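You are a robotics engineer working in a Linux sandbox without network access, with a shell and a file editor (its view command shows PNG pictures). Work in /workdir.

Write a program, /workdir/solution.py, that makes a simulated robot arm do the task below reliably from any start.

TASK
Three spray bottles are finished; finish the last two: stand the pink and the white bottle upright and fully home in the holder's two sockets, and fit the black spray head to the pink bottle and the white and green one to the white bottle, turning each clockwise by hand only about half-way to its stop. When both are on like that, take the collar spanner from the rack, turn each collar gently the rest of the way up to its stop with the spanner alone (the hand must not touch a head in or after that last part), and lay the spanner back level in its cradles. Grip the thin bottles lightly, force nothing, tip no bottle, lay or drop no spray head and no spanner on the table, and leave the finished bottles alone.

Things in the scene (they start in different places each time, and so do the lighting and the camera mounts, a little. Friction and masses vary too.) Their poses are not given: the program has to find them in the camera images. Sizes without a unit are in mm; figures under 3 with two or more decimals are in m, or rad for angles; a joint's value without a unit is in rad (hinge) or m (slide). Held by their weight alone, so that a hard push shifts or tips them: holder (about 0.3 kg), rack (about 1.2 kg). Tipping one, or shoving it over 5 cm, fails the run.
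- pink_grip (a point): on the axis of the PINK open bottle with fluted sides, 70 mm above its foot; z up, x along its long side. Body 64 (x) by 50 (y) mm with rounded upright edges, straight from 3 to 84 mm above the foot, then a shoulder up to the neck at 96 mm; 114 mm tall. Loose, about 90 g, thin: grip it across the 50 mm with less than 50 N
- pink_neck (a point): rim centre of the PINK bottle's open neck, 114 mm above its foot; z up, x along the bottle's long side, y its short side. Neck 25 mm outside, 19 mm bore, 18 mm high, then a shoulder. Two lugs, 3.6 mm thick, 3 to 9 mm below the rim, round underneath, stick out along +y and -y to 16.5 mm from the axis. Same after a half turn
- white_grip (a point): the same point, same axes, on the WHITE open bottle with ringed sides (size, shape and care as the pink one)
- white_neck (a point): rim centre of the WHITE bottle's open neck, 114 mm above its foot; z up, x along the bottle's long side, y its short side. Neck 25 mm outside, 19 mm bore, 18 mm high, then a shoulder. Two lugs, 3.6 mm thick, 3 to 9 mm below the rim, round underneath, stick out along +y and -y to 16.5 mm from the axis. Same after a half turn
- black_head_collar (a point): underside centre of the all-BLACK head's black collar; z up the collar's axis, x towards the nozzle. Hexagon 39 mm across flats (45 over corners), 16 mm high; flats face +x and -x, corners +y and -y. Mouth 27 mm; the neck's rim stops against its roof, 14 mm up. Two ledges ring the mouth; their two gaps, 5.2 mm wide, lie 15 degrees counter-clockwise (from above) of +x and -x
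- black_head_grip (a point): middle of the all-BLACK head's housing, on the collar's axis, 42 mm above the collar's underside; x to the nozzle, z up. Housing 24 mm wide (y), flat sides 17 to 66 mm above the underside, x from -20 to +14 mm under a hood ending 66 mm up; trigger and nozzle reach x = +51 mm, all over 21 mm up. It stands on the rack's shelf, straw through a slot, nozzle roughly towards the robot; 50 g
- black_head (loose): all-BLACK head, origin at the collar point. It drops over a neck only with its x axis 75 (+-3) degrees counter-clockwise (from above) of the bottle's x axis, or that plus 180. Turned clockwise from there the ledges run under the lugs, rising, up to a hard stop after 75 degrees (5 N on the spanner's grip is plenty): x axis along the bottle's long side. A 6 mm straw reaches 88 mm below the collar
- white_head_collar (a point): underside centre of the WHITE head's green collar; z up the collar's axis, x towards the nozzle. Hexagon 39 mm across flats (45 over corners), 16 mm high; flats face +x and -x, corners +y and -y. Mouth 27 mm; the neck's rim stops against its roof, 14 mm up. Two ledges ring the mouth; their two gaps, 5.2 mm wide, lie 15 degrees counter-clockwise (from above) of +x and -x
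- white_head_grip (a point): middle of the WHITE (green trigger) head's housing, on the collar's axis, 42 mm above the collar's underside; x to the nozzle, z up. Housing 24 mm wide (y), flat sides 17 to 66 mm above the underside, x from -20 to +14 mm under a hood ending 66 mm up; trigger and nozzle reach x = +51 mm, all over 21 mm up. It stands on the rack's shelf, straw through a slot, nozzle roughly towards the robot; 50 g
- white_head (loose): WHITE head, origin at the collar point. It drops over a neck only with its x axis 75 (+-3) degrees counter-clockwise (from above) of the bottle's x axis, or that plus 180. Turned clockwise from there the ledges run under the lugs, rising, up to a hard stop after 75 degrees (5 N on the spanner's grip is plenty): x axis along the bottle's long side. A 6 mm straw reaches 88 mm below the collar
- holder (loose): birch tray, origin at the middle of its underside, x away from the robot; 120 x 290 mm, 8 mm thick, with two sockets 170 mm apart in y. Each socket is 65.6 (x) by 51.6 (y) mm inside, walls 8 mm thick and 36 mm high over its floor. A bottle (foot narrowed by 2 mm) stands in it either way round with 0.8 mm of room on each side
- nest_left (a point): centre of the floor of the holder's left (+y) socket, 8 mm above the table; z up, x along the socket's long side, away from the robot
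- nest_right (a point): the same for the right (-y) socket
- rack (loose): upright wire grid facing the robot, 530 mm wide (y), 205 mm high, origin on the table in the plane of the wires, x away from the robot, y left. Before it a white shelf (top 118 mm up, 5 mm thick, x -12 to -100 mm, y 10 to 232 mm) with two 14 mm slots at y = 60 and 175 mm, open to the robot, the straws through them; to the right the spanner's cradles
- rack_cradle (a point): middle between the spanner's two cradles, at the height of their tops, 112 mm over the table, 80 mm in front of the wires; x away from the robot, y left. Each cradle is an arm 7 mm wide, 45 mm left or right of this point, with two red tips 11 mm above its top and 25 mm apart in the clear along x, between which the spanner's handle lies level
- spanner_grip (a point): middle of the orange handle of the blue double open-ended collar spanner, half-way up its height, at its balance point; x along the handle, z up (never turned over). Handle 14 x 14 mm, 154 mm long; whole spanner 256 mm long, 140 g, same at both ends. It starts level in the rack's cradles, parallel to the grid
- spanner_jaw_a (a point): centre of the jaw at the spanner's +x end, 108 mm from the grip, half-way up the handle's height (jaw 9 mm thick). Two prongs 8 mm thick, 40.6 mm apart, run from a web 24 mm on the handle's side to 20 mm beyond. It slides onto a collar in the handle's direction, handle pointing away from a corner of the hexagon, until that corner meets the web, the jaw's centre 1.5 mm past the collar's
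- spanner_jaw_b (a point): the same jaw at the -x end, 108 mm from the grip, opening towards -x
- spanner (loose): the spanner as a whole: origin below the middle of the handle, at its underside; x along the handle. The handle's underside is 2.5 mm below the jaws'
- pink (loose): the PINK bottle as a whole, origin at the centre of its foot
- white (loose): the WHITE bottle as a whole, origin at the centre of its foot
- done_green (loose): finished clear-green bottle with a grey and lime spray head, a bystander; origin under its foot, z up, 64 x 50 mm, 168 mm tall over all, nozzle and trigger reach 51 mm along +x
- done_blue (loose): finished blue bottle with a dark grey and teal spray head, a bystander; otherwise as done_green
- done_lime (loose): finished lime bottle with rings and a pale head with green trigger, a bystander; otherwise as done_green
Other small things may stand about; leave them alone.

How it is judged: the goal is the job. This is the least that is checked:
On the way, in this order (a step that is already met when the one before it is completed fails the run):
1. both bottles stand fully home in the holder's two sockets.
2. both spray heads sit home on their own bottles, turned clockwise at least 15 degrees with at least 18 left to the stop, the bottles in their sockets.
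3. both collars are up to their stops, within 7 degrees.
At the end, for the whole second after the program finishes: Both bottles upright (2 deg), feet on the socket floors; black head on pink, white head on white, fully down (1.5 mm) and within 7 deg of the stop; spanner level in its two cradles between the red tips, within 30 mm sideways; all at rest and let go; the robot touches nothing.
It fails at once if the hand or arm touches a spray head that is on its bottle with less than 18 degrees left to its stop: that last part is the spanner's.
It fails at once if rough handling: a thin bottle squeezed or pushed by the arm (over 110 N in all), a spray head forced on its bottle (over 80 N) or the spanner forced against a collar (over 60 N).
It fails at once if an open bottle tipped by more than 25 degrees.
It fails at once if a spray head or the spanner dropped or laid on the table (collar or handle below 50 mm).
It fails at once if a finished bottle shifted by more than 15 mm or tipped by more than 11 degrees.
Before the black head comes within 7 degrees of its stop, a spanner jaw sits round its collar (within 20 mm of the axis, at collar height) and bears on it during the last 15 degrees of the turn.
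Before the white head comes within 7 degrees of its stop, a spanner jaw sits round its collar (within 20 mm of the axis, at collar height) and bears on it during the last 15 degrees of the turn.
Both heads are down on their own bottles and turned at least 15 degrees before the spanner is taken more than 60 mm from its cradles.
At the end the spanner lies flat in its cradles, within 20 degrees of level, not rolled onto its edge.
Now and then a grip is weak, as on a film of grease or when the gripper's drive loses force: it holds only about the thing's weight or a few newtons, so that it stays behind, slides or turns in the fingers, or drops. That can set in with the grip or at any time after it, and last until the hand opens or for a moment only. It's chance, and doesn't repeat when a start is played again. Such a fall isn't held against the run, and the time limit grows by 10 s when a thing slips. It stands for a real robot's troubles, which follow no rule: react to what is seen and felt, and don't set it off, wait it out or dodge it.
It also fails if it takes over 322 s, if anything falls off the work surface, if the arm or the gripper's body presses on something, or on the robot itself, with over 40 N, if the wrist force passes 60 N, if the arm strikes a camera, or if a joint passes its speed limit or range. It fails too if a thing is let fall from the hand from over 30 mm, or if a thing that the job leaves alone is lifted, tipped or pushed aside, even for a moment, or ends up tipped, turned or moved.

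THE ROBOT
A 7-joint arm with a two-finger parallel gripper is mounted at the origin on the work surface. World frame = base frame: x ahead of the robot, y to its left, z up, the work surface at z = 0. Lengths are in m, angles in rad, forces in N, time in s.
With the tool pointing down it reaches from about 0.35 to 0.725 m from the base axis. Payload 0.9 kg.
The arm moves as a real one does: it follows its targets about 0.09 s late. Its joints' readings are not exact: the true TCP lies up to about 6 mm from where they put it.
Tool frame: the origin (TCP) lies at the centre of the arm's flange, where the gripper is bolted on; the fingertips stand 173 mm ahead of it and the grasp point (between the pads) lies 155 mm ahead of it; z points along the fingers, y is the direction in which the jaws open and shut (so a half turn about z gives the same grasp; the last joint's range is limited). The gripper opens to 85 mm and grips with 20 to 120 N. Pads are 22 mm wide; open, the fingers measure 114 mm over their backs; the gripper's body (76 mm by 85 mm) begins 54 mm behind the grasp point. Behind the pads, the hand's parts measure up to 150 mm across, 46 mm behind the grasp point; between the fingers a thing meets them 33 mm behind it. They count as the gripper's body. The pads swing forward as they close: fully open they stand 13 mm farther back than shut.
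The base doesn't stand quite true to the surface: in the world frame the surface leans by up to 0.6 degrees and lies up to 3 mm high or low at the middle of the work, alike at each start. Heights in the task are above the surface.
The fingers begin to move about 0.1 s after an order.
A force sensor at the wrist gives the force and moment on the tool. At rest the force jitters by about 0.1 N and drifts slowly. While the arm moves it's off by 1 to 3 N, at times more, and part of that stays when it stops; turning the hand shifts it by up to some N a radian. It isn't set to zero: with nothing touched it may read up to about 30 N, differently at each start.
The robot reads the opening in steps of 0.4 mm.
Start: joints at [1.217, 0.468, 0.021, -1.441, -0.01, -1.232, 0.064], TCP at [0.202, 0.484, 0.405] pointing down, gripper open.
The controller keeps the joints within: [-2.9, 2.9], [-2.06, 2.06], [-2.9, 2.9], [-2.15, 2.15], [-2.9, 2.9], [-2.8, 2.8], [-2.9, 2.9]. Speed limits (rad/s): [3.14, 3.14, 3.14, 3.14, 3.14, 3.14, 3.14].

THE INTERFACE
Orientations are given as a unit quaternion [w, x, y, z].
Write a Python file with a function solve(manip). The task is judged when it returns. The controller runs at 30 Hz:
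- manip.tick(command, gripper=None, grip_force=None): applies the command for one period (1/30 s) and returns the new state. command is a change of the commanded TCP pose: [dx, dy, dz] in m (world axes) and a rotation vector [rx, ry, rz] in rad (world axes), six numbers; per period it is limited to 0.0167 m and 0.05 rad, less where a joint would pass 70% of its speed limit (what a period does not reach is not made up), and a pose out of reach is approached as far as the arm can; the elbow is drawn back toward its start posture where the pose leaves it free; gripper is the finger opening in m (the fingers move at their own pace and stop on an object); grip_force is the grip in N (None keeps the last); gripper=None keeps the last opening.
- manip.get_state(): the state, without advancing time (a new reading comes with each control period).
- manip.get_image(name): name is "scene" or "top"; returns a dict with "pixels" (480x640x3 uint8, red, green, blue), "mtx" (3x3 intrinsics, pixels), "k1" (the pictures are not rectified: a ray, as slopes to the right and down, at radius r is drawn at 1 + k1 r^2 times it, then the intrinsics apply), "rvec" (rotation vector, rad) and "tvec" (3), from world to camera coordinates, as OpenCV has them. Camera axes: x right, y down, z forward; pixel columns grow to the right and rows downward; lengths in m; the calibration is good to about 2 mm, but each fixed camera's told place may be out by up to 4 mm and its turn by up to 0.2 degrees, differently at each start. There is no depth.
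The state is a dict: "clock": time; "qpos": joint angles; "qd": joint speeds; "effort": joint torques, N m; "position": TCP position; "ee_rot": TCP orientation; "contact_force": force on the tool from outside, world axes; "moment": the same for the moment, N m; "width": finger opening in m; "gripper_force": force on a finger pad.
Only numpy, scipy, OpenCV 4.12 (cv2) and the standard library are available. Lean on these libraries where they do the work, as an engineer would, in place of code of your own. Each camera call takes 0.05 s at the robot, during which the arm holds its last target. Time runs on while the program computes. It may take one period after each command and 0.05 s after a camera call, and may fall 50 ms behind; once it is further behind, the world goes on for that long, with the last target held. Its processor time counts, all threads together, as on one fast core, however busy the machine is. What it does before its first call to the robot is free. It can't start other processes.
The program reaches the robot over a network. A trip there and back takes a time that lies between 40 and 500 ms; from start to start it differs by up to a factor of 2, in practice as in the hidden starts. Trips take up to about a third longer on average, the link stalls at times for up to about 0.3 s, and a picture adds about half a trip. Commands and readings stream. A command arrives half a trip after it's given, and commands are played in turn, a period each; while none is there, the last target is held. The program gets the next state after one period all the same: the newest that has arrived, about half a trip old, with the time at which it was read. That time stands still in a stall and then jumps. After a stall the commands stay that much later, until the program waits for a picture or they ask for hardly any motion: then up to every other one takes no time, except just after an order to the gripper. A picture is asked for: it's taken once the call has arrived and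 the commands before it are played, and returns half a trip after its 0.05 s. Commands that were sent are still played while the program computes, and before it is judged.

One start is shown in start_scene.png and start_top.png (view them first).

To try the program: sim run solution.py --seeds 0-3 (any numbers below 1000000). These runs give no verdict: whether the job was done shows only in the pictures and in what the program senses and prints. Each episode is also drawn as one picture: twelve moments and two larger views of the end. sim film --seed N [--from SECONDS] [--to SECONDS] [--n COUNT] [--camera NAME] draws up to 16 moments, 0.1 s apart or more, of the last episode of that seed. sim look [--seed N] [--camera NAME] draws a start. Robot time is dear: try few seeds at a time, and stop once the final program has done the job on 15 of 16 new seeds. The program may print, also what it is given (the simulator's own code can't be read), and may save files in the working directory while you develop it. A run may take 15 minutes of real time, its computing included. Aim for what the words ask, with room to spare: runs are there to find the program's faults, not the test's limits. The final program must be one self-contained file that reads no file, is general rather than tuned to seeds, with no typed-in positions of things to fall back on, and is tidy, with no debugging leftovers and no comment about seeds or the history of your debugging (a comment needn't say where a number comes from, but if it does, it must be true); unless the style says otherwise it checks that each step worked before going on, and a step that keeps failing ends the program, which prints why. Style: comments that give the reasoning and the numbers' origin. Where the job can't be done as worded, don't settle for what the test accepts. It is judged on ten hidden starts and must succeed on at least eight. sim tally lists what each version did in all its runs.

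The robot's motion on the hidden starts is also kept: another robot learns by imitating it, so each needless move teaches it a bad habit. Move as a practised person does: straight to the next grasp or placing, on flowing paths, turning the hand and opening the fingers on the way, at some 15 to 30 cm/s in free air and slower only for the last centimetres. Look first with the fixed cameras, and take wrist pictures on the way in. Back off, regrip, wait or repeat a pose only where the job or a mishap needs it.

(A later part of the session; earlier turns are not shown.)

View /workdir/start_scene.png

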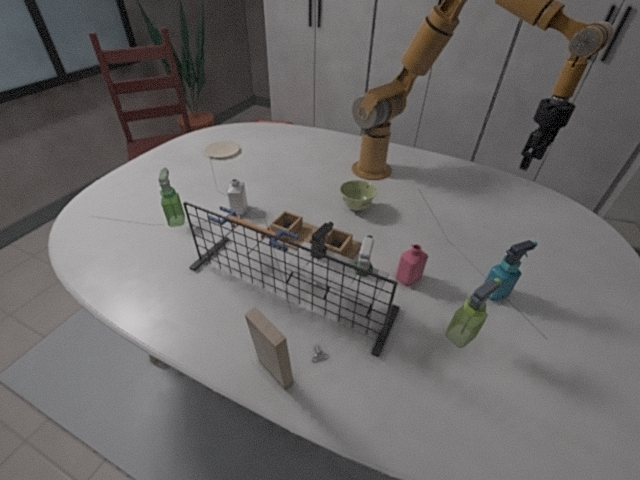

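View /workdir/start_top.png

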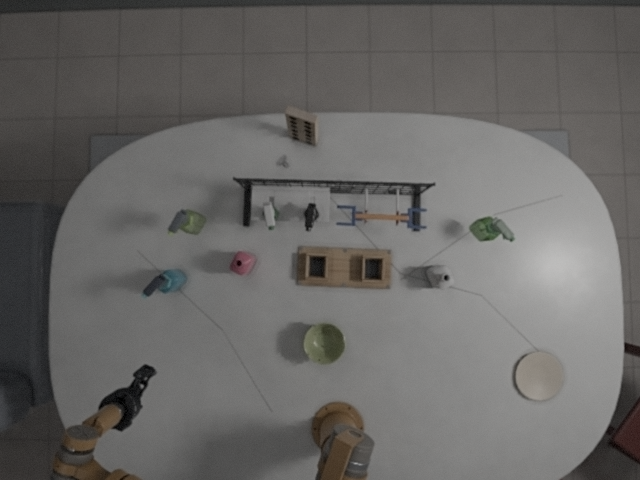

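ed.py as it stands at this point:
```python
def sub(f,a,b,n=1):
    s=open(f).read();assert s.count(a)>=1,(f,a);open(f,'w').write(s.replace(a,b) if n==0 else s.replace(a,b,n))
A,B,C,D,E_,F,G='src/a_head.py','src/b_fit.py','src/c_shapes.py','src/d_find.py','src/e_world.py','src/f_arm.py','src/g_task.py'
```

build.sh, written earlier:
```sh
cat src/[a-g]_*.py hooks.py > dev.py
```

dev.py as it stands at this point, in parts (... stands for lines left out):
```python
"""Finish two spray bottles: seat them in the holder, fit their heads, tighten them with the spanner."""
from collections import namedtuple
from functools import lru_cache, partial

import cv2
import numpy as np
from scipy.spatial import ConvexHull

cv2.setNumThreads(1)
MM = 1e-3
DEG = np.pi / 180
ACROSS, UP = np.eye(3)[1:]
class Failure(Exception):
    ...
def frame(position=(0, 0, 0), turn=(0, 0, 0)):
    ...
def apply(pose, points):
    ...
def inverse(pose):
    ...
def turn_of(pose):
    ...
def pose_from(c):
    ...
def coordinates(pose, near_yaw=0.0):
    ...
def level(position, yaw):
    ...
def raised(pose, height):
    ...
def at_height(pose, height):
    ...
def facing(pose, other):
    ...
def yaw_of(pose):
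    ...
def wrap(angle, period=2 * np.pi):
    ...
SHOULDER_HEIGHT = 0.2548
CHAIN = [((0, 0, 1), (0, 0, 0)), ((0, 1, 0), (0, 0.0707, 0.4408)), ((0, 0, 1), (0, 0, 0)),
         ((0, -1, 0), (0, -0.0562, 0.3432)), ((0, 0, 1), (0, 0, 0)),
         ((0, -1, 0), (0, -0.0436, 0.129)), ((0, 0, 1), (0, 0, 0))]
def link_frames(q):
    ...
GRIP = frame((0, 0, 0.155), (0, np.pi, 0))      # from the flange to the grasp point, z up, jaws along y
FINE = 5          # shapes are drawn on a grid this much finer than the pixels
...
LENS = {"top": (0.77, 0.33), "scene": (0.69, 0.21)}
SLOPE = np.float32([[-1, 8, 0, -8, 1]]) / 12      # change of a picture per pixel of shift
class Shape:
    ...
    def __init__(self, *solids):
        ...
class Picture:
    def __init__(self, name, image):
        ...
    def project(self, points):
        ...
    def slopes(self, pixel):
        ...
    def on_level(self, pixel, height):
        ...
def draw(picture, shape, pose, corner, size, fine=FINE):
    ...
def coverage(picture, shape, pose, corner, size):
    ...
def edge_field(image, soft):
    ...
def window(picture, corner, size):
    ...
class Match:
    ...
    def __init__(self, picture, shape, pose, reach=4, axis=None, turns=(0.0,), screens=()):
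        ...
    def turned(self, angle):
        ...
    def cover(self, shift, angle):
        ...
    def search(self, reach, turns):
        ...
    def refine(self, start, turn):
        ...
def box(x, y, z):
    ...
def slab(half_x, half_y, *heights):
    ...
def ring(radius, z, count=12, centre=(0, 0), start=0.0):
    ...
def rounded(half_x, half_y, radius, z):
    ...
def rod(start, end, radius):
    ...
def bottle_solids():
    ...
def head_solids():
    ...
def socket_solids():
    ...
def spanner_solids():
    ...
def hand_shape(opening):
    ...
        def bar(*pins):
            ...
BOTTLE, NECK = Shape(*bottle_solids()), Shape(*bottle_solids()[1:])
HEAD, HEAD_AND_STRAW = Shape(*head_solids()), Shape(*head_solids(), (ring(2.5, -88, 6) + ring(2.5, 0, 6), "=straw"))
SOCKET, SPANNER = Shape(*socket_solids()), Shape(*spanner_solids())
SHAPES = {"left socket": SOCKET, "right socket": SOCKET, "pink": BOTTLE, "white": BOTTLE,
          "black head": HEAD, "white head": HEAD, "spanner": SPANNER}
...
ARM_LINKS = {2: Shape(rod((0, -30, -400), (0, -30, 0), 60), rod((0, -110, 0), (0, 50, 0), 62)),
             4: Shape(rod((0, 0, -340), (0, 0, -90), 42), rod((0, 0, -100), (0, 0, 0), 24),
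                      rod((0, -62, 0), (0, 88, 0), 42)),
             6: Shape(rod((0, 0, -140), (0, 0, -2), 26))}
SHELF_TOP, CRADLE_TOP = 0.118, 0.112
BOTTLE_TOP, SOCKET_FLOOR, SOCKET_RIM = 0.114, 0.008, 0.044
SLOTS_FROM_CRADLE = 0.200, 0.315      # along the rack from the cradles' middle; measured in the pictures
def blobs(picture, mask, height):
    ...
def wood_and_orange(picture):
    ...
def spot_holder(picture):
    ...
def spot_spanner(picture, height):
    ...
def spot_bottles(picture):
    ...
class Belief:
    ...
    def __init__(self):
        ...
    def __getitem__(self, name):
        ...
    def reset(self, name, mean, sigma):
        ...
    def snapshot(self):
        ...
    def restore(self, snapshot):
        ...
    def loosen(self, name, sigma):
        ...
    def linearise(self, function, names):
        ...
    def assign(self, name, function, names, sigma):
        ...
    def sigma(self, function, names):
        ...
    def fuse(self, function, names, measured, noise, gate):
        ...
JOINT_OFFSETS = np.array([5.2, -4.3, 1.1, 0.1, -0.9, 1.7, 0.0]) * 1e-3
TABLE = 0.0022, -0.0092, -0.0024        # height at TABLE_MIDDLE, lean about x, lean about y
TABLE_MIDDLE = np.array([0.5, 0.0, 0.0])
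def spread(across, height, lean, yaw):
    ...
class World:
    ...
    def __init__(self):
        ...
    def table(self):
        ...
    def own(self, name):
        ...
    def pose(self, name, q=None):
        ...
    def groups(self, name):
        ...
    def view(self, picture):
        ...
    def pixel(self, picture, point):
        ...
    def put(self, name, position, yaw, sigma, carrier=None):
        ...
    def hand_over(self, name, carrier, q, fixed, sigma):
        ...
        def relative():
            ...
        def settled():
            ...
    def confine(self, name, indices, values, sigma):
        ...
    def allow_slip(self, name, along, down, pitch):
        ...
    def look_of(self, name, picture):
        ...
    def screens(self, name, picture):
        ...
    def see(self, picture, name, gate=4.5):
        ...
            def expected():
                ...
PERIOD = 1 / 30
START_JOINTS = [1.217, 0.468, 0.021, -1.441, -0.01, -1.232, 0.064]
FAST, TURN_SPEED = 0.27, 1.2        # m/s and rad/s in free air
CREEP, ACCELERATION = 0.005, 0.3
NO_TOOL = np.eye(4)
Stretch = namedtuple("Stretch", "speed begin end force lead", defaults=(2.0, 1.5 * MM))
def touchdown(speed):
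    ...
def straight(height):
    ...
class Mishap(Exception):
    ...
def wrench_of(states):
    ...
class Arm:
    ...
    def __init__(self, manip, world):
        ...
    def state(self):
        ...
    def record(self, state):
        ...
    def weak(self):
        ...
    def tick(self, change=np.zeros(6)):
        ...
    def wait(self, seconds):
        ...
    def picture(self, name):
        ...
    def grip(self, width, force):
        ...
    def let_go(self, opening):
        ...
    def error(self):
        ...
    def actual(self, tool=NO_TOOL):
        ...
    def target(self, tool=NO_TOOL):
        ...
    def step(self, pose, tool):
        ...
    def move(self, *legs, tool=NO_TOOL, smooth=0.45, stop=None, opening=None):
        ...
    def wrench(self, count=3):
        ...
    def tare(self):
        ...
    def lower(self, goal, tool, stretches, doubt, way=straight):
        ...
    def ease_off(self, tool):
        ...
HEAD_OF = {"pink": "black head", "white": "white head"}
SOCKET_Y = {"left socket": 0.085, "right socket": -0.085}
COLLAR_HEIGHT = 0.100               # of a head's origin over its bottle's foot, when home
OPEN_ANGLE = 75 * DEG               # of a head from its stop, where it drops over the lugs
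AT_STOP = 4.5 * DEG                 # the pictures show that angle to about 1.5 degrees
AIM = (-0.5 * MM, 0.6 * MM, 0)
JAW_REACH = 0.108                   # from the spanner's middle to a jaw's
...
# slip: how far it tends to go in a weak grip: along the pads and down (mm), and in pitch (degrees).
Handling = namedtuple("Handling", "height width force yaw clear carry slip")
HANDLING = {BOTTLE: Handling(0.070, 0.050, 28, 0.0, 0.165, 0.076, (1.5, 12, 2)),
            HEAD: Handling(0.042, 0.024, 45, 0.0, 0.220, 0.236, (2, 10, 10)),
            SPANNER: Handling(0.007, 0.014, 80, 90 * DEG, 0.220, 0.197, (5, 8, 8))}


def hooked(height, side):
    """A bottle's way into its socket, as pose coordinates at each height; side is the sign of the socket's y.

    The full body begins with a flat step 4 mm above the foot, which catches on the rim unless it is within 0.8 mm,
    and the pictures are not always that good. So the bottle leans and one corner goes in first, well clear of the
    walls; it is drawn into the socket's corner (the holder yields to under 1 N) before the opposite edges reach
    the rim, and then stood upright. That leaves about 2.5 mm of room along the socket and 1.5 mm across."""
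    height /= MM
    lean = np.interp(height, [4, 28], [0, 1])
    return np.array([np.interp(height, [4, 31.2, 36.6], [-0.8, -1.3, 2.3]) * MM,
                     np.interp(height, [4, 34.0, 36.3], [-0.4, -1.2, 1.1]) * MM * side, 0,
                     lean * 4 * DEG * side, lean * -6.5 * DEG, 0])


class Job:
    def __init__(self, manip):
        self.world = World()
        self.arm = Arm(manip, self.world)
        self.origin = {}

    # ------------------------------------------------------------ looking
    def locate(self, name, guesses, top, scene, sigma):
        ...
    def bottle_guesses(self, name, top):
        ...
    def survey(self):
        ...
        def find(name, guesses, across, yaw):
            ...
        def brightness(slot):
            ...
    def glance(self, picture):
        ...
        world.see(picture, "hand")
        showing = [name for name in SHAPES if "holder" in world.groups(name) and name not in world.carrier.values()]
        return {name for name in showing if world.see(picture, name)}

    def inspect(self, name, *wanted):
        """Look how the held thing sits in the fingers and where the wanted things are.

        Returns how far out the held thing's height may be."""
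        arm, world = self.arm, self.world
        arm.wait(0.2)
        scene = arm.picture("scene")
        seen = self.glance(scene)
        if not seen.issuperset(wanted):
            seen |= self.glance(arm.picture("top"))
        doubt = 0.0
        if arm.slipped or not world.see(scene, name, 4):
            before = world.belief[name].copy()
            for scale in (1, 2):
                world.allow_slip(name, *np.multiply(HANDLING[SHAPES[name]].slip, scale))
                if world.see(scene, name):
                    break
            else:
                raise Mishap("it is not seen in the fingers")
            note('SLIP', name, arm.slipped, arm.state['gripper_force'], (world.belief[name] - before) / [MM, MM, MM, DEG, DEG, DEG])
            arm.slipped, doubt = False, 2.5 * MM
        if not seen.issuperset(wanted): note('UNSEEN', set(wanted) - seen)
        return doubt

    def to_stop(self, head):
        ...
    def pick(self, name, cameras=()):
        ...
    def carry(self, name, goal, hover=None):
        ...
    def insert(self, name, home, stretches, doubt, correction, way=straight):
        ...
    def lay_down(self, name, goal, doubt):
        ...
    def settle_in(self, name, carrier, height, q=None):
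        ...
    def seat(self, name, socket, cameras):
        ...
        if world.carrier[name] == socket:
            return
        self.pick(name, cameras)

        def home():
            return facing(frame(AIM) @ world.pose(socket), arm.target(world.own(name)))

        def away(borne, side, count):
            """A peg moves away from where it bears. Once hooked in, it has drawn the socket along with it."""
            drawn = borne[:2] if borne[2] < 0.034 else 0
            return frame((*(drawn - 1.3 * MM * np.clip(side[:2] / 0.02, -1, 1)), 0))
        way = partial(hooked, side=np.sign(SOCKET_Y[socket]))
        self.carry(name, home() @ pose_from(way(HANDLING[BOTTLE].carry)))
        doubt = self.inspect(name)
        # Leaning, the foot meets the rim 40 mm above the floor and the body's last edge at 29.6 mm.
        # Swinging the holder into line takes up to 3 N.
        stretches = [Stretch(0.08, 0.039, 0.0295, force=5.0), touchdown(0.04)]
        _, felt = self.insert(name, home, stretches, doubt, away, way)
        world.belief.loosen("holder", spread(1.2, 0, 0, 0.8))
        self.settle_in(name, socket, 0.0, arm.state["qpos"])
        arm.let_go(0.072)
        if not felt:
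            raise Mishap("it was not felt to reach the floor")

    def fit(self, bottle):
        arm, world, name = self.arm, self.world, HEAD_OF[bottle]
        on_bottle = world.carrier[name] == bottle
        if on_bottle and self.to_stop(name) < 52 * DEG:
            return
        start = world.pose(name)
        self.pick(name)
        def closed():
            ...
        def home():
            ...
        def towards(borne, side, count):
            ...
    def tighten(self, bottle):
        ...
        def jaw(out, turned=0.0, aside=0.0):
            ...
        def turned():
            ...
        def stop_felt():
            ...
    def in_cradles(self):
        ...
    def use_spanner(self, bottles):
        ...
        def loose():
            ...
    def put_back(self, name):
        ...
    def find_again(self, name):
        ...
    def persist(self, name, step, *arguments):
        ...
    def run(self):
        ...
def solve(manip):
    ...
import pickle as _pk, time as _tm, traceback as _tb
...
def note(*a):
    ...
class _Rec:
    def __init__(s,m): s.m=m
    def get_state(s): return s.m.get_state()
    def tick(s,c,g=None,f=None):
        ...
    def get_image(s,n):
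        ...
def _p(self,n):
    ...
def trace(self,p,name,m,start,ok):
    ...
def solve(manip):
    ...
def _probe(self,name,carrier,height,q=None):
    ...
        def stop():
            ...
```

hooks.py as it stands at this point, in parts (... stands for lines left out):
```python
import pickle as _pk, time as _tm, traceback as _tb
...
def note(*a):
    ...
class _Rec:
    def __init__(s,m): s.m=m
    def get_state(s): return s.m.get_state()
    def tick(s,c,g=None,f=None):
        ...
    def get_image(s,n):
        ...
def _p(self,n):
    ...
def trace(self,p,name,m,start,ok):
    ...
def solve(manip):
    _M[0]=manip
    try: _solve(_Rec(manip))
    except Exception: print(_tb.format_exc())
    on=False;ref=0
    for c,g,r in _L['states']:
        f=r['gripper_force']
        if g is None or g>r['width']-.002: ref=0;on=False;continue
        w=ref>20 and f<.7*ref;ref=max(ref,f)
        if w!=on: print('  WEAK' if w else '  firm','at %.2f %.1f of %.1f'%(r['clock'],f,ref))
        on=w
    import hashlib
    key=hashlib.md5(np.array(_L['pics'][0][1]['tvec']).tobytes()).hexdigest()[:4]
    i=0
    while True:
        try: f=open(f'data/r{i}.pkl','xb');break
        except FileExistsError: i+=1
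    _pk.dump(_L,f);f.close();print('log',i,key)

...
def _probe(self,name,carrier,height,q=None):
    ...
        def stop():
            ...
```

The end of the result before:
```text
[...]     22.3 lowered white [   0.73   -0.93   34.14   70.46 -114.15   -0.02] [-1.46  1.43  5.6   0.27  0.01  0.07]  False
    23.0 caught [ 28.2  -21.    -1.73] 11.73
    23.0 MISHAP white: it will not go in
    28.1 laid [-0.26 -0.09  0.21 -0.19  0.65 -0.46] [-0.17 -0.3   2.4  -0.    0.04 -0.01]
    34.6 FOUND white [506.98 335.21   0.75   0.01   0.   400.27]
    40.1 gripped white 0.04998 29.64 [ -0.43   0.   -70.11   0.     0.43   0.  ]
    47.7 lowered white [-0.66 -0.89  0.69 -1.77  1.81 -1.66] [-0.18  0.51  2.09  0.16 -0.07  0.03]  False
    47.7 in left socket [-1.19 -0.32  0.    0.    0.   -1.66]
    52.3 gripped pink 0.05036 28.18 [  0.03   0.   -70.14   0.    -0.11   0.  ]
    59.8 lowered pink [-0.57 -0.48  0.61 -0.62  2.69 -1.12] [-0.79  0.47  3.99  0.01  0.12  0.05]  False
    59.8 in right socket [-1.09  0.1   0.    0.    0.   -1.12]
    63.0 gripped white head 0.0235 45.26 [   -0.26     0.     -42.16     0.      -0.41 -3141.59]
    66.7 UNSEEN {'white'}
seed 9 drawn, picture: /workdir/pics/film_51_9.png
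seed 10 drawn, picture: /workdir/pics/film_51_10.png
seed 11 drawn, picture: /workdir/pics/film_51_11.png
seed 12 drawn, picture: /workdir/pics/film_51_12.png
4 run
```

```bash
cd /workdir && sim film --seed 12 --from 60 --to 67.7 --n 4 --camera scene; sim film --seed 12 --from 51.5 --to 63 --n 4 --camera top
```

View /workdir/pics/film_51_12.png

```text
picture: /workdir/pics/part_3_12.png
picture: /workdir/pics/part_4_12.png
```

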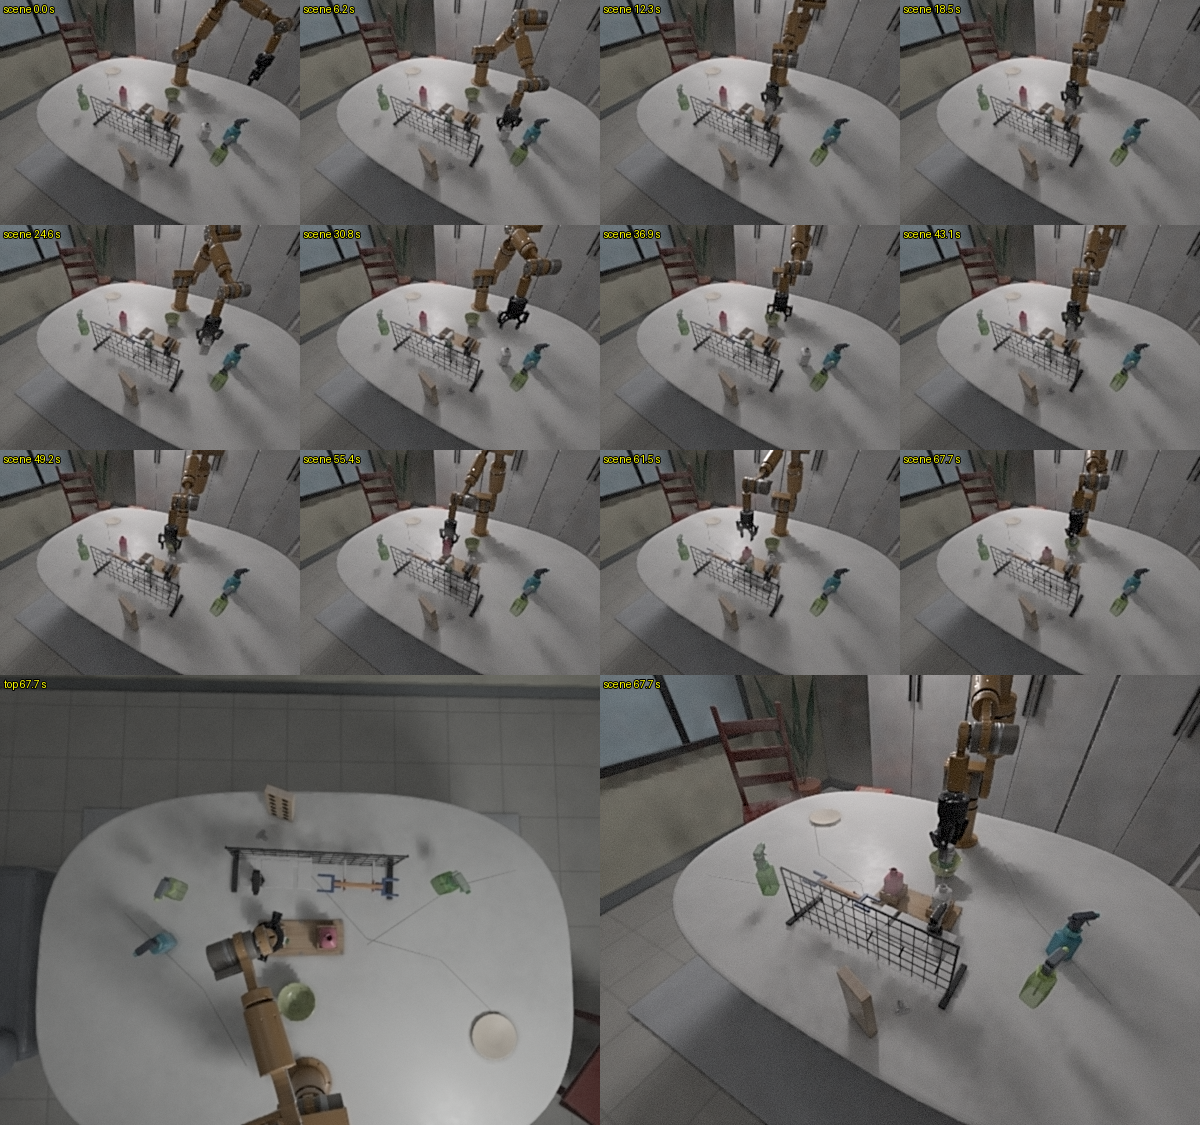

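```bash
cd /workdir && python3 - <<'E'
from ed import *
s=open(G).read();i=s.index('def hooked(');j=s.index('class Job:')
open(G,'w').write(s[:i]+'''def hooked(height):
    """A bottle's way into its socket, as pose coordinates at each height.

    The full body begins with a flat step 4 mm above the foot, which catches on the rim unless it is within 0.8 mm,
    and along x the pictures are not always that good. So the bottle leans 6 degrees and its near edge goes in first,
    well clear of the wall. It is drawn against that wall (the holder yields to under 1 N) before the far edge
    reaches the rim, 6.7 mm later, and then stood upright. That leaves about 2 mm of room either way."""
    return np.array([np.interp(height / MM, [7, 31.3, 35.3], [-0.6, -1.0, 1.9]) * MM, 0, 0,
                     0, np.interp(height / MM, [7, 27], [0, -6]) * DEG, 0])


'''+s[j:])
sub(A,'import lru_cache, partial','import lru_cache')
s=open(G).read();i=s.index("        def away(");j=s.index('    def fit(')
open(G,'w').write(s[:i]+'''        def away(borne, side, count):
            """A peg moves away from where it bears. Below 34 mm its near edge is in and has drawn the socket along."""
            along = borne[0] - 1.3 * MM if borne[2] < 0.034 else 1.0 * MM
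            return frame((along, borne[1] + np.interp(side[1] / MM, [-20, -10, 10, 20], [1.2, 0, 0, -1.2]) * MM, 0))
        self.carry(name, home() @ pose_from(hooked(HANDLING[BOTTLE].carry)))
        doubt = self.inspect(name)
        # Leaning, the foot meets the rim 39 mm above the floor and the body's far edge at 28.7 mm.
        # Swinging the holder into line takes up to 3 N.
        stretches = [Stretch(0.08, 0.038, 0.0285, force=4.5), touchdown(0.04)]
        _, felt = self.insert(name, home, stretches, doubt, away, hooked)
        world.belief.loosen("holder", spread(1.2, 0, 0, 1.2))
        self.settle_in(name, socket, 0.0, arm.state["qpos"])
        arm.let_go(0.072)
        if not felt:
            raise Mishap("it was not felt to reach the floor")
        if all(world.carrier[bottle] in SOCKET_Y for bottle in HEAD_OF):
            self.glance(arm.picture("top"))     # the other neck has swung with the holder

'''+s[j:])
sub(G,'''        if not seen.issuperset(wanted): note('UNSEEN', set(wanted) - seen)
        return doubt
''','''        if not seen.issuperset(wanted): note('UNSEEN', set(wanted) - seen)
        return doubt if seen.issuperset(wanted) else max(doubt, 0.5 * MM)
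''')
sub(G,"Returns how far out the held thing's height may be.","Returns how far out the held thing's height may be: zero if everything was seen where it was expected.")
sub('hooks.py',"    except Exception: print(_tb.format_exc())","    except BaseException: print(_tb.format_exc()[-600:])")
s=open('hooks.py').read();open('hooks.py','w').write(s[:s.index('\nPROBE=')])
E
sh build.sh && sim run dev.py --seeds 9,12,13,14
```

```text
seed 9: ran (93.22 s, 2.28 s of it while the program computed)
  peaks (forces smoothed over 0.04 s; joint_speed as a share of its limit): {'wrist_N': 15.47, 'joint_speed': 0.51}
  printed:
    5.3 gripped white 0.04998 29.44 [  0.24   0.   -68.3    0.    -2.1    0.  ]
    12.6 lowered white [ 0.55  0.2   0.07  0.01 -0.72  0.36] [ 1.15  0.42  2.89  0.05 -0.21  0.  ]  False
    12.6 in left socket [0.08 0.82 0.   0.   0.   0.36]
    16.6 gripped pink 0.05036 28.77 [ -0.43   0.   -70.25   0.    -0.73   0.  ]
    21.9 lowered pink [  -0.62   -0.4    30.41   -0.44 -106.15   -1.25] [ 1.67  0.63  5.23  0.21 -0.48 -0.19]  False
    22.6 caught [ 6.78 13.25 -0.71] 7.354
    24.1 lowered pink [   1.66    0.01   34.66   -0.35 -105.77   -0.33] [ 0.39  0.61  3.34  0.08 -0.05  0.01]  False
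    24.8 caught [-30.4  -14.77   3.21] 4.784
    26.9 lowered pink [   0.12    0.01   32.9    -0.31 -104.36   -0.67] [-1.93  1.04  6.77  0.21  0.14  0.03]  False
    27.6 caught [26.84 -3.24 -2.8 ] 15.18
    32.0 lowered pink [ 1.18  0.05  0.39 -1.21 -1.53  0.21] [ 0.25 -1.42  2.7  -0.38  0.02  0.07]  False
    32.0 in right socket [-1.36  0.33  0.    0.    0.    0.21]
    35.7 gripped black head 0.0235 44.82 [    0.06     0.     -42.1      0.      -0.13 -3141.59]
    42.8 lowered black head [-0.09  0.86  0.74  1.68 -0.61 -0.4 ] [ 0.08  0.21  3.02  0.07 -0.   -0.  ]  False
    44.5 turned [-0.05 -0.72  9.12  0.02 -0.07  0.07]
    44.5 in pink [   -0.62    -0.54   100.       0.       0.   -2462.57]
    47.5 gripped white head 0.0235 45.65 [    0.06     0.     -40.9      0.       1.69 -3141.59]
    48.4 MISHAP white head: it has slipped out of the fingers
    52.3 FOUND white head [  639.14   195.54   118.15    -0.       0.   -2968.43]
    55.8 gripped white head 0.0235 45.54 [   -0.24     0.     -42.19     0.      -0.39 -3141.59]
    62.8 lowered white head [-0.47  0.78  0.93  1.4  -0.05 -0.23] [-0.25  0.56  3.85  0.13  0.06 -0.  ]  False
    64.4 turned [ 0.25  0.12  8.25  0.07 -0.11  0.08]
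    64.4 in white [   -0.17    -0.54   100.       0.       0.   -2446.9 ]
    67.4 gripped spanner 0.01268 80.48 [ 0.14  0.   -7.16  0.   -0.95  0.  ]
    70.5 standoff [75.12  0.28 12.03 -0.03  0.21  2.38] [35.9, 36.6]
    74.9 stop True 8.609 [-0.1  -0.02 -0.55 -0.04  0.01  0.11] 
    80.0 standoff [46.22  1.97 12.26  0.04  1.48 19.04] [0.3, 36.5]
    83.9 stop True 7.24 [ 0.55  0.06  0.24  0.06 -0.09  0.11] 
    90.0 laid [-0.    0.12  0.05 -0.2   0.56 -0.53] [-0.74  0.61  3.32  0.06  0.14 -0.  ]
    91.7 end 0.4354 [0.4, 1.3] [ 5.23 -4.27  1.17  0.11 -0.9   1.67  0.01] [ 2.13 -9.25 -2.83]
    done
      WEAK at 47.73 12.1 of 45.6
    log 31 fa58
seed 12: ran (128.18 s, 3.02 s of it while the program computed)
  peaks (forces smoothed over 0.04 s; joint_speed as a share of its limit): {'wrist_N': 16.52, 'joint_speed': 0.54}
  printed:
    6.5 gripped white 0.05036 28.84 [ -0.05   0.   -69.12   0.    -1.33   0.  ]
    11.0 lowered white [   2.14    0.     35.16   -0.42 -104.18   -0.19] [-0.18  0.64  5.36  0.05  0.01 -0.01]  False
    11.6 caught [-24.13  -8.34   2.53] 14.54
    14.8 lowered white [  -0.52    0.32   31.09    0.54 -106.07    0.23] [ 1.08  0.05  5.56 -0.1  -0.38  0.17]  False
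    15.3 caught [  5.68 -14.46  -0.58] 7.996
    17.3 lowered white [   1.55   -0.13   34.54    0.42 -106.29   -0.53] [ 0.36 -0.61  5.3   0.01 -0.09 -0.04]  False
    18.0 caught [-22.51  26.98   2.36] 8.9
    20.4 lowered white [   0.44   -0.63   32.91    0.27 -105.19   -1.67] [-1.12  1.72  5.44  0.32  0.05  0.04]  False
    21.0 caught [ 23.26 -10.46  -2.44] 14.09
    23.4 lowered white [   0.38   -0.54   32.75    0.25 -104.97   -0.62] [-1.17  1.26  5.09  0.27  0.02  0.02]  False
    24.1 caught [25.03 -0.13 -2.64] 12.45
    24.1 MISHAP white: it will not go in
    29.4 laid [-0.22 -0.01  0.19 -0.11  0.25 -0.32] [ 0.17  0.29  2.54  0.06  0.02 -0.  ]
    35.7 FOUND white [506.87 335.45   0.32   0.01   0.   460.43]
    41.4 gripped white 0.04961 31.01 [ -0.16   0.   -70.07   0.    -0.42   0.  ]
    49.4 lowered white [ 1.03  1.15  0.58  1.41 -1.07 -0.52] [ 0.5  -0.58  2.82 -0.15 -0.06  0.01]  False
    49.4 in left socket [ 0.49  1.72  0.    0.    0.   -0.52]
    54.0 gripped pink 0.05036 28.13 [ -0.28   0.   -70.13   0.    -0.11   0.  ]
    59.8 lowered pink [  -0.65   -0.33   30.62   -0.09 -105.48   -1.1 ] [ 1.51 -0.14  4.76  0.05 -0.44 -0.17]  False
    60.5 caught [-1.76 14.36  0.16] 6.794
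    62.7 lowered pink [   0.13    0.03   32.8     0.13 -105.33   -0.32] [-0.65  1.71  4.84  0.32 -0.06  0.03]  False
    63.3 caught [ 21.77 -10.07  -2.28] 8.807
    68.3 lowered pink [ 1.17  0.02  0.66  0.24 -1.17 -0.39] [-0.33  0.94  3.34  0.18  0.04  0.02]  False
    68.3 in right socket [-2.42 -0.24  0.    0.    0.   -0.39]
    72.5 gripped white head 0.0235 45.06 [   -0.31     0.     -42.29     0.      -0.5  -3141.59]
    77.8 lowered white head [ 0.42 -0.85 14.26  0.17 -0.59 -0.25] [-0.03  0.24  3.3   0.03  0.05 -0.  ]  False
    78.5 caught [ 8.98 -9.92  0.01] 10.48
    79.7 lowered white head [-0.08  0.47 14.28  1.37 -0.   -0.43] [-0.23  0.25  4.54  0.05  0.09 -0.01]  False
    80.4 caught [ 3.65 -6.37  0.02] 8.661
    84.5 lowered white head [-0.38  0.59  0.65 -0.05 -0.79 -0.5 ] [-1.36  0.09  3.64 -0.01  0.3  -0.  ]  False
    86.1 turned [-0.42  0.74  6.22  0.03  0.15  0.13]
    86.1 in white [   -2.31    -1.18   100.       0.       0.   -2413.37]
    88.7 gripped black head 0.0235 43.9 [    0.1      0.     -40.1      0.       2.73 -3141.59]
    96.3 lowered black head [-0.1   0.42  1.33  0.76 -0.61 -0.39] [-1.21  0.89  8.15  0.19  0.3  -0.01]  False
    97.9 turned [ 0.33  0.28  6.21 -0.03  0.05  0.14]
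    97.9 in pink [   -0.26    -0.52   100.       0.       0.   -2430.26]
    101.0 gripped spanner 0.01268 78.81 [ 0.18  0.   -7.13  0.   -1.13  0.  ]
    104.4 standoff [ 74.52  -0.94  11.98   0.02   0.06 -12.58] [38.0, 36.6]
    108.6 stop True 5.46 [-0.57  0.75  0.17  0.05  0.08  0.12] 
    114.0 standoff [48.05  4.   12.15  0.03 -0.1  38.51] [1.4, 36.7]
    118.2 stop True 7.814 [ 0.78 -0.34  1.02 -0.09 -0.06  0.11] 
    124.8 laid [-0.01  0.24  0.43  0.3   0.4  -0.48] [-0.16 -0.01  2.17 -0.04  0.08 -0.02]
    126.6 end 0.4011 [1.9, -0.9] [ 5.06 -4.22  1.03  0.15 -1.2   1.75 -0.01] [ 2.2  -8.94 -3.62]
    done
    log 32 ccad
seed 13: stopped at 56.07 s: the force at the wrist passed 60 N (56.07 s, 2.14 s of it while the program computed)
  peaks (forces smoothed over 0.04 s; joint_speed as a share of its limit): {'wrist_N': 60.07, 'joint_speed': 0.43}
  printed:
    5.5 gripped pink 0.04998 29.34 [  0.32   0.   -68.21   0.    -2.57   0.  ]
    13.0 lowered pink [ 0.29  0.93  0.14  1.43 -0.32 -1.24] [ 0.45 -0.22  4.26 -0.14 -0.07  0.01]  False
    13.0 in left socket [-0.23  1.51  0.    0.    0.   -1.24]
    17.4 gripped white 0.04961 32.4 [ -0.53   0.   -70.28   0.     0.13   0.  ]
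    19.9 SLIP white False 30.7 [-1.58  0.01  0.   -0.    0.98 -0.  ]
    27.1 lowered white [-0.69 -0.08  0.65 -0.16  0.03 -0.55] [ 0.48  0.84  4.22  0.06 -0.02 -0.01]  False
    27.1 in right socket [-1.2   0.51  0.    0.    0.   -0.55]
    30.7 gripped white head 0.0235 45.78 [   -0.33     0.     -42.21     0.      -0.61 -3141.59]
    33.7 SLIP white head True 17.18 [ 0.16 -0.    0.99  0.    0.65  0.  ]
    42.3 lowered white head [ 0.07 -0.1   0.91  0.24 -0.83 -0.38] [ 0.12  0.12  1.27  0.01  0.04 -0.  ] weak False
    44.0 turned [ 0.22  0.56  1.57  0.06  0.08 -0.24]
    44.0 in white [   -1.54    -0.06   100.       0.       0.   -2468.64]
    44.0 MISHAP white head: it was not felt to go home
    47.6 FOUND white head [ 495.86  -62.73  107.22    0.      0.01 3774.74]
    50.0 gripped white head 0.0235 44.34 [   -0.26     0.     -42.1      0.       0.09 -3141.59]
    53.2 UNSEEN {'white'}
    nt[3:]]), tool)
        ~~~~~~~~~^^^^^^^^^^^^^^^^^^^^^^^^^^^^^^^^^^^^^^^^^^^^^^^^^^^^^^^^^^^^^^^^^^^^
      File "/workdir/dev.py", line 778, in step
        self.tick(change)
        ~~~~~~~~~^^^^^^^^
      File "/workdir/dev.py", line 712, in tick
        self.record(self.manip.tick(change, self.opening, self.grip_force))
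                    ~~~~~~~~~~~~~~~^^^^^^^^^^^^^^^^^^^^^^^^^^^^^^^^^^^^^^^
      File "/workdir/dev.py", line 1299, in tick
        r=s.m.tick(c,g,f);_L['states'].append((np.array(c),g,r));return r
    Over: ended
    
      WEAK at 30.93 28.1 of 45.8
    log 30 02f7
seed 14: ran (28.93 s, 1.86 s of it while the program computed)
  peaks (forces smoothed over 0.04 s; joint_speed as a share of its limit): {'wrist_N': 45.05, 'joint_speed': 0.27}
  printed:
    5.3 gripped pink 0.04998 29.42 [  0.72   0.   -68.02   0.    -2.48   0.  ]
    12.3 lowered pink [ 0.44  0.05  0.1  -0.06 -0.82  0.53] [ 0.58  0.55  3.42  0.04 -0.11  0.02]  False
    12.3 in left socket [-0.02  0.68  0.    0.    0.    0.53]
    17.0 REGRIP 0.069 25.29
    19.1 REGRIP 0.069 26.11
    21.2 REGRIP 0.069 26.28
    21.8 MISHAP white: the fingers get no firm hold
    stopped: white: it has fallen and does not stand or lie where the hand can take it up again
      WEAK at 15.62 14.6 of 23.9
      firm at 15.92 21.2 of 23.9
    log 29 15b5
seed 9 drawn, picture: /workdir/pics/film_55_9.png
seed 12 drawn, picture: /workdir/pics/film_55_12.png
seed 13 drawn, picture: /workdir/pics/film_55_13.png
seed 14 drawn, picture: /workdir/pics/film_55_14.png
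4 run
```

```bash
cd /workdir && python3 show.py m 29 0 2; python3 show.py t 29 22 30; python3 show.py t 30 44 54; python3 show.py t 30 19 20.5
```

View /workdir/pics/p.png

View /workdir/pics/film_55_14.png

```text
0.6 top   left socket 1 q0.67 d0.2 [0.44 0.22] [0.02 0.03]
0.7 top   right socket 1 q0.70 d0.5 [-0.09  0.23] [0.02 0.03]
0.7 top   spanner    1 q0.62 d0.5 [ 0.66 -0.47 -0.55] [0.02 0.02 0.02]
0.9 top   pink       1 q0.27 d0.3 [-0.61  0.11 -7.74] [0.06 0.06 0.41]
0.9 top   pink       1 q0.27 d0.2 [-0.17  0.06  0.16] [0.06 0.06 0.41]
1.0 top   white      1 q0.28 d2.6 [-6.56 -1.51 41.3 ] [0.09 0.07 0.61]
1.0 top   white      1 q0.26 d2.2 [-2.79 -1.21  9.27] [0.09 0.07 0.61]
1.1 top   black head 1 q0.73 d1.1 [  0.04   0.53 -14.17] [0.04 0.04 0.2 ]
1.1 top   black head 1 q0.72 d0.3 [-0.12  0.07 -1.26] [0.04 0.04 0.17]
1.2 top   white head 1 q0.75 d0.4 [0.88 0.77 0.5 ] [0.03 0.03 0.13]
1.2 scene left socket 1 q0.48 d1.0 [0.14 1.09] [0.03 0.03]
1.2 scene right socket 1 q0.70 d1.1 [-0.21  0.25] [0.02 0.02]
1.2 scene pink       1 q0.51 d1.0 [-0.24 -0.36  0.58] [0.04 0.04 0.27]
1.3 scene white      1 q0.53 d4.0 [ -3.14  -2.39 -12.02] [0.04 0.04 0.48]
1.3 scene white      0 q0.55 d9.8 [ -2.73  -2.2  -10.33] [0.04 0.04 0.42]
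1.4 scene black head 1 q0.56 d2.4 [-0.43 -0.71 -0.32] [0.03 0.04 0.17]
1.4 scene white head 1 q0.51 d1.3 [-0.4   0.06 -0.27] [0.04 0.03 0.2 ]
1.4 scene spanner    1 q0.39 d2.0 [ 0.26 -0.35  0.53] [0.06 0.03 0.06]
1.5 scene hand       1 q0.59 d1.7 [ 0.72 -0.88] [0.03 0.03]
1.5 top   hand       1 q0.74 d0.4 [-0.08  0.24] [0.02 0.02]
27.0 top   hand       1 q0.79 d2.6 [-0.6   0.35] [0.02 0.02]
27.0 top   right socket 1 q0.70 d0.9 [ 1.46 -0.43] [0.02 0.03]
27.0 top   pink       1 q0.20 d0.5 [-0.17 -0.72] [0.06 0.06]
27.1 scene hand       1 q0.67 d0.5 [-0.05  0.08] [0.01 0.01]
27.1 scene right socket 1 q0.68 d1.7 [-0.1   0.34] [0.02 0.03]
27.1 scene pink       1 q0.49 d1.5 [0.42 0.1 ] [0.05 0.04]
27.3 top   white      1 q0.28 d3.5 [  2.05  -6.94 -57.13] [0.05 0.05 0.29]
27.4 top   white      1 q0.36 d3.3 [-0.24 -3.    0.59] [0.08 0.05 0.63]
27.4 scene white      0 q-0.02 d-1.0 [0. 0.] [0.1  0.18 0.99]
27.5 top   white      0 q-0.01 d-1.0 [0. 0.] [0.06 0.05 0.41]
47.3 top   hand       1 q0.81 d0.7 [0.02 0.24] [0.03 0.04]
47.3 top   pink       1 q0.32 d0.4 [0.25 0.73] [0.06 0.06]
47.3 top   white      0 q0.10 d-1.0 [0. 0.] [0.09 0.09]
47.3 scene hand       1 q0.68 d0.2 [0.03 0.  ] [0.01 0.02]
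47.4 scene pink       1 q0.55 d0.9 [ 0.31 -0.05] [0.05 0.04]
47.4 scene white      1 q0.32 d2.9 [0.81 0.82] [0.1 0.1]
47.5 top   white head 1 q0.42 d2.0 [ 2.04 -6.63  2.32] [0.06 0.16 0.28]
47.5 top   white head 1 q0.41 d2.3 [ 0.49 -4.07 -0.28] [0.05 0.15 0.3 ]
47.6 scene white head 0 q0.18 d-1.0 [0. 0.] [0.13 0.07 0.59]
47.6 top   white head 1 q0.64 d1.4 [ -1.26   3.15 -18.63] [0.04 0.04 0.24]
47.6 top   white head 1 q0.64 d0.7 [ 0.05  0.44 -2.4 ] [0.04 0.04 0.22]
47.6 scene white head 1 q0.65 d1.5 [-0.24  1.6  -2.18] [0.04 0.03 0.19]
52.5 scene hand       1 q0.60 d2.3 [0.36 0.18] [0.01 0.02]
52.5 scene pink       1 q0.46 d0.3 [ 0.07 -0.  ] [0.05 0.05]
52.6 scene white      1 q0.47 d4.0 [ 3.21 -4.9 ] [0.06 0.07]
52.6 scene white      0 q0.47 d11.8 [ 3.08 -4.77] [0.06 0.07]
53.0 top   hand       1 q0.81 d1.1 [0.3  0.01] [0.04 0.04]
53.0 top   pink       0 q0.19 d-1.0 [0. 0.] [0.07 0.06]
53.1 top   white      0 q0.00 d-1.0 [0. 0.] [1. 1.]
53.1 scene white head 1 q0.57 d0.8 [ 0.02 -0.14  3.84] [0.06 0.08 0.28]
53.2 scene white head 1 q0.56 d3.3 [ 0.   -0.16  3.5 ] [0.06 0.08 0.3 ]
19.6 scene hand       1 q0.77 d0.9 [ 0.17 -0.04] [0.01 0.01]
19.6 scene right socket 1 q0.59 d2.1 [-0.46  0.19] [0.04 0.05]
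19.6 scene pink       1 q0.56 d1.4 [0.41 0.05] [0.05 0.04]
19.8 scene white      1 q0.51 d0.9 [ 0.59 -0.02 -4.05] [0.04 0.07 0.25]
19.8 scene white      0 q0.51 d4.2 [ 0.57 -0.05 -3.81] [0.04 0.07 0.25]
19.9 scene white      1 q0.54 d0.7 [ 0.21 -0.1   1.3 ] [0.06 0.08 0.43]
```

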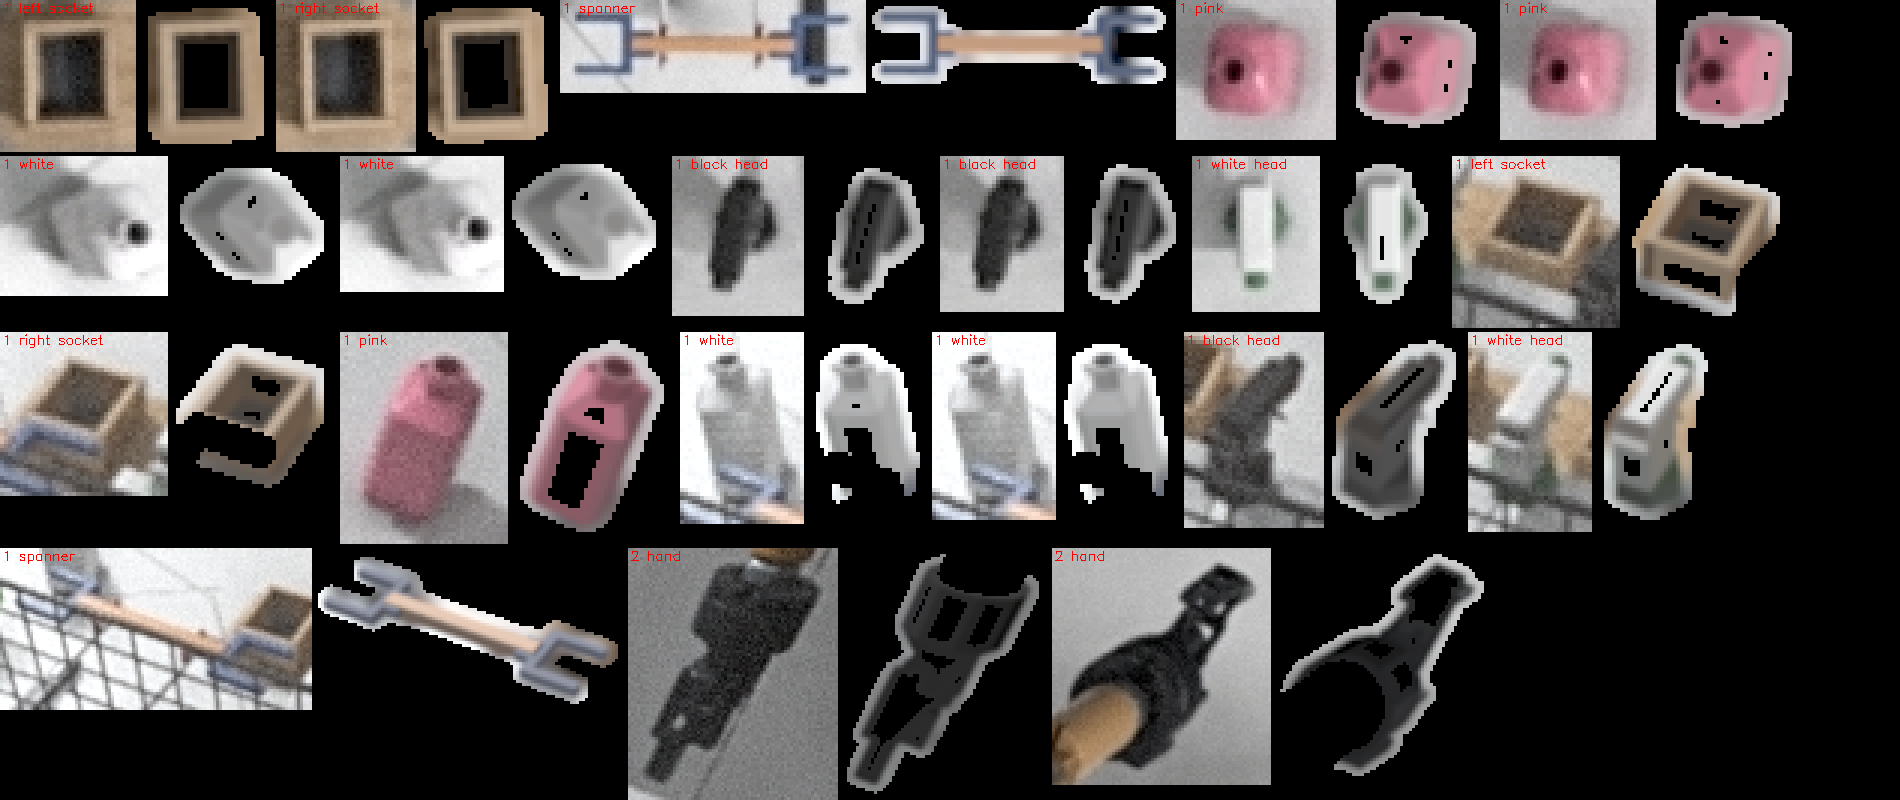

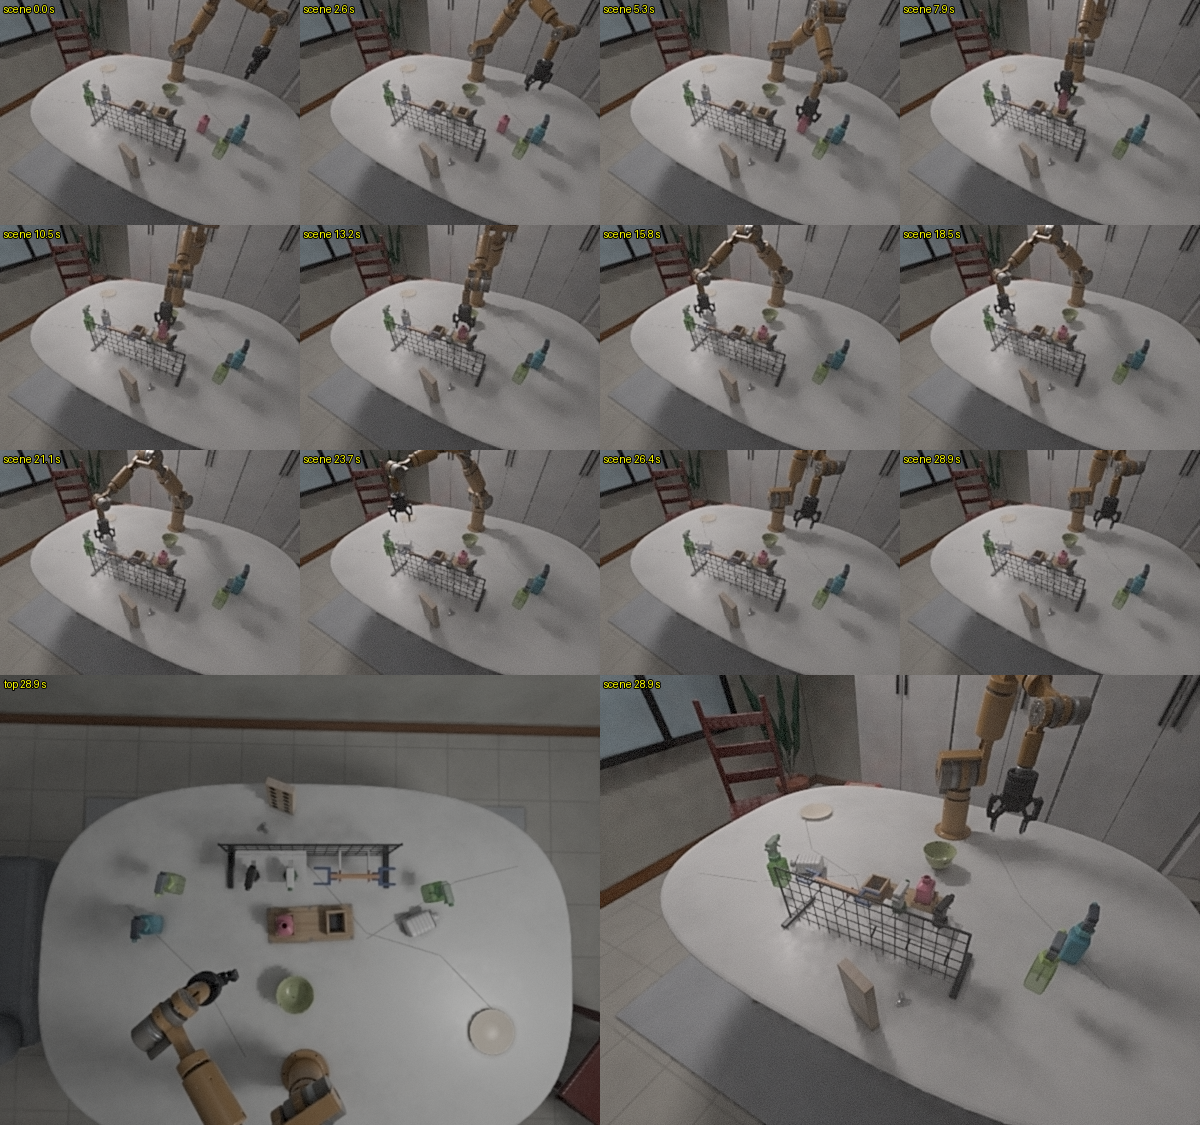

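```bash
cd /workdir && mkdir -p starts && cat > probe4.py <<'E'
import pickle,numpy as np,hashlib
def solve(manip):
    s=manip.get_state();t=manip.get_image('top');c=manip.get_image('scene')
    key=hashlib.md5(np.array(t['tvec']).tobytes()).hexdigest()[:4]
    pickle.dump(dict(top=t,scene=c,state=manip.get_state()),open(f'starts/{key}.pkl','wb'));print(key)
E
sim run probe4.py --seeds 19-50 | grep -E "^seed [0-9]+:|^    [0-9a-f]{4}$" | paste - - | awk '{print $2,$NF}' | tr '\n' ' '; python3 - <<'E'
import pickle,glob,hashlib,numpy as np
d=pickle.load(open('data/cap0.pkl','rb'));print(type(d),d.keys() if isinstance(d,dict) else len(d))
E
cat probe.py
```

```text
19: 3905 20: ae9f 21: e612 22: acb9 23: 4e17 24: bbda 25: 1ba1 26: 2ae5 27: 2edd 28: 1465 29: a67f 30: ff16 31: 53a3 32: 42b2 33: a1a1 34: c050 35: 8813 36: 2bbf 37: 8bb0 38: 568c 39: ab47 40: 5a3c 41: d5fe 42: 0133 43: e67e 44: 5762 45: 8214 46: 8c3b 47: bcc8 48: 7294 49: 221a 50: d840 <class 'list'> 6
import pickle, os
def solve(manip):
    out=[(n,manip.get_image(n)) for n in ("top","scene")]
    i=0
    while os.path.exists(f'data/cap{i}.pkl'): i+=1
    pickle.dump(out,open(f'data/cap{i}.pkl','wb'))
```

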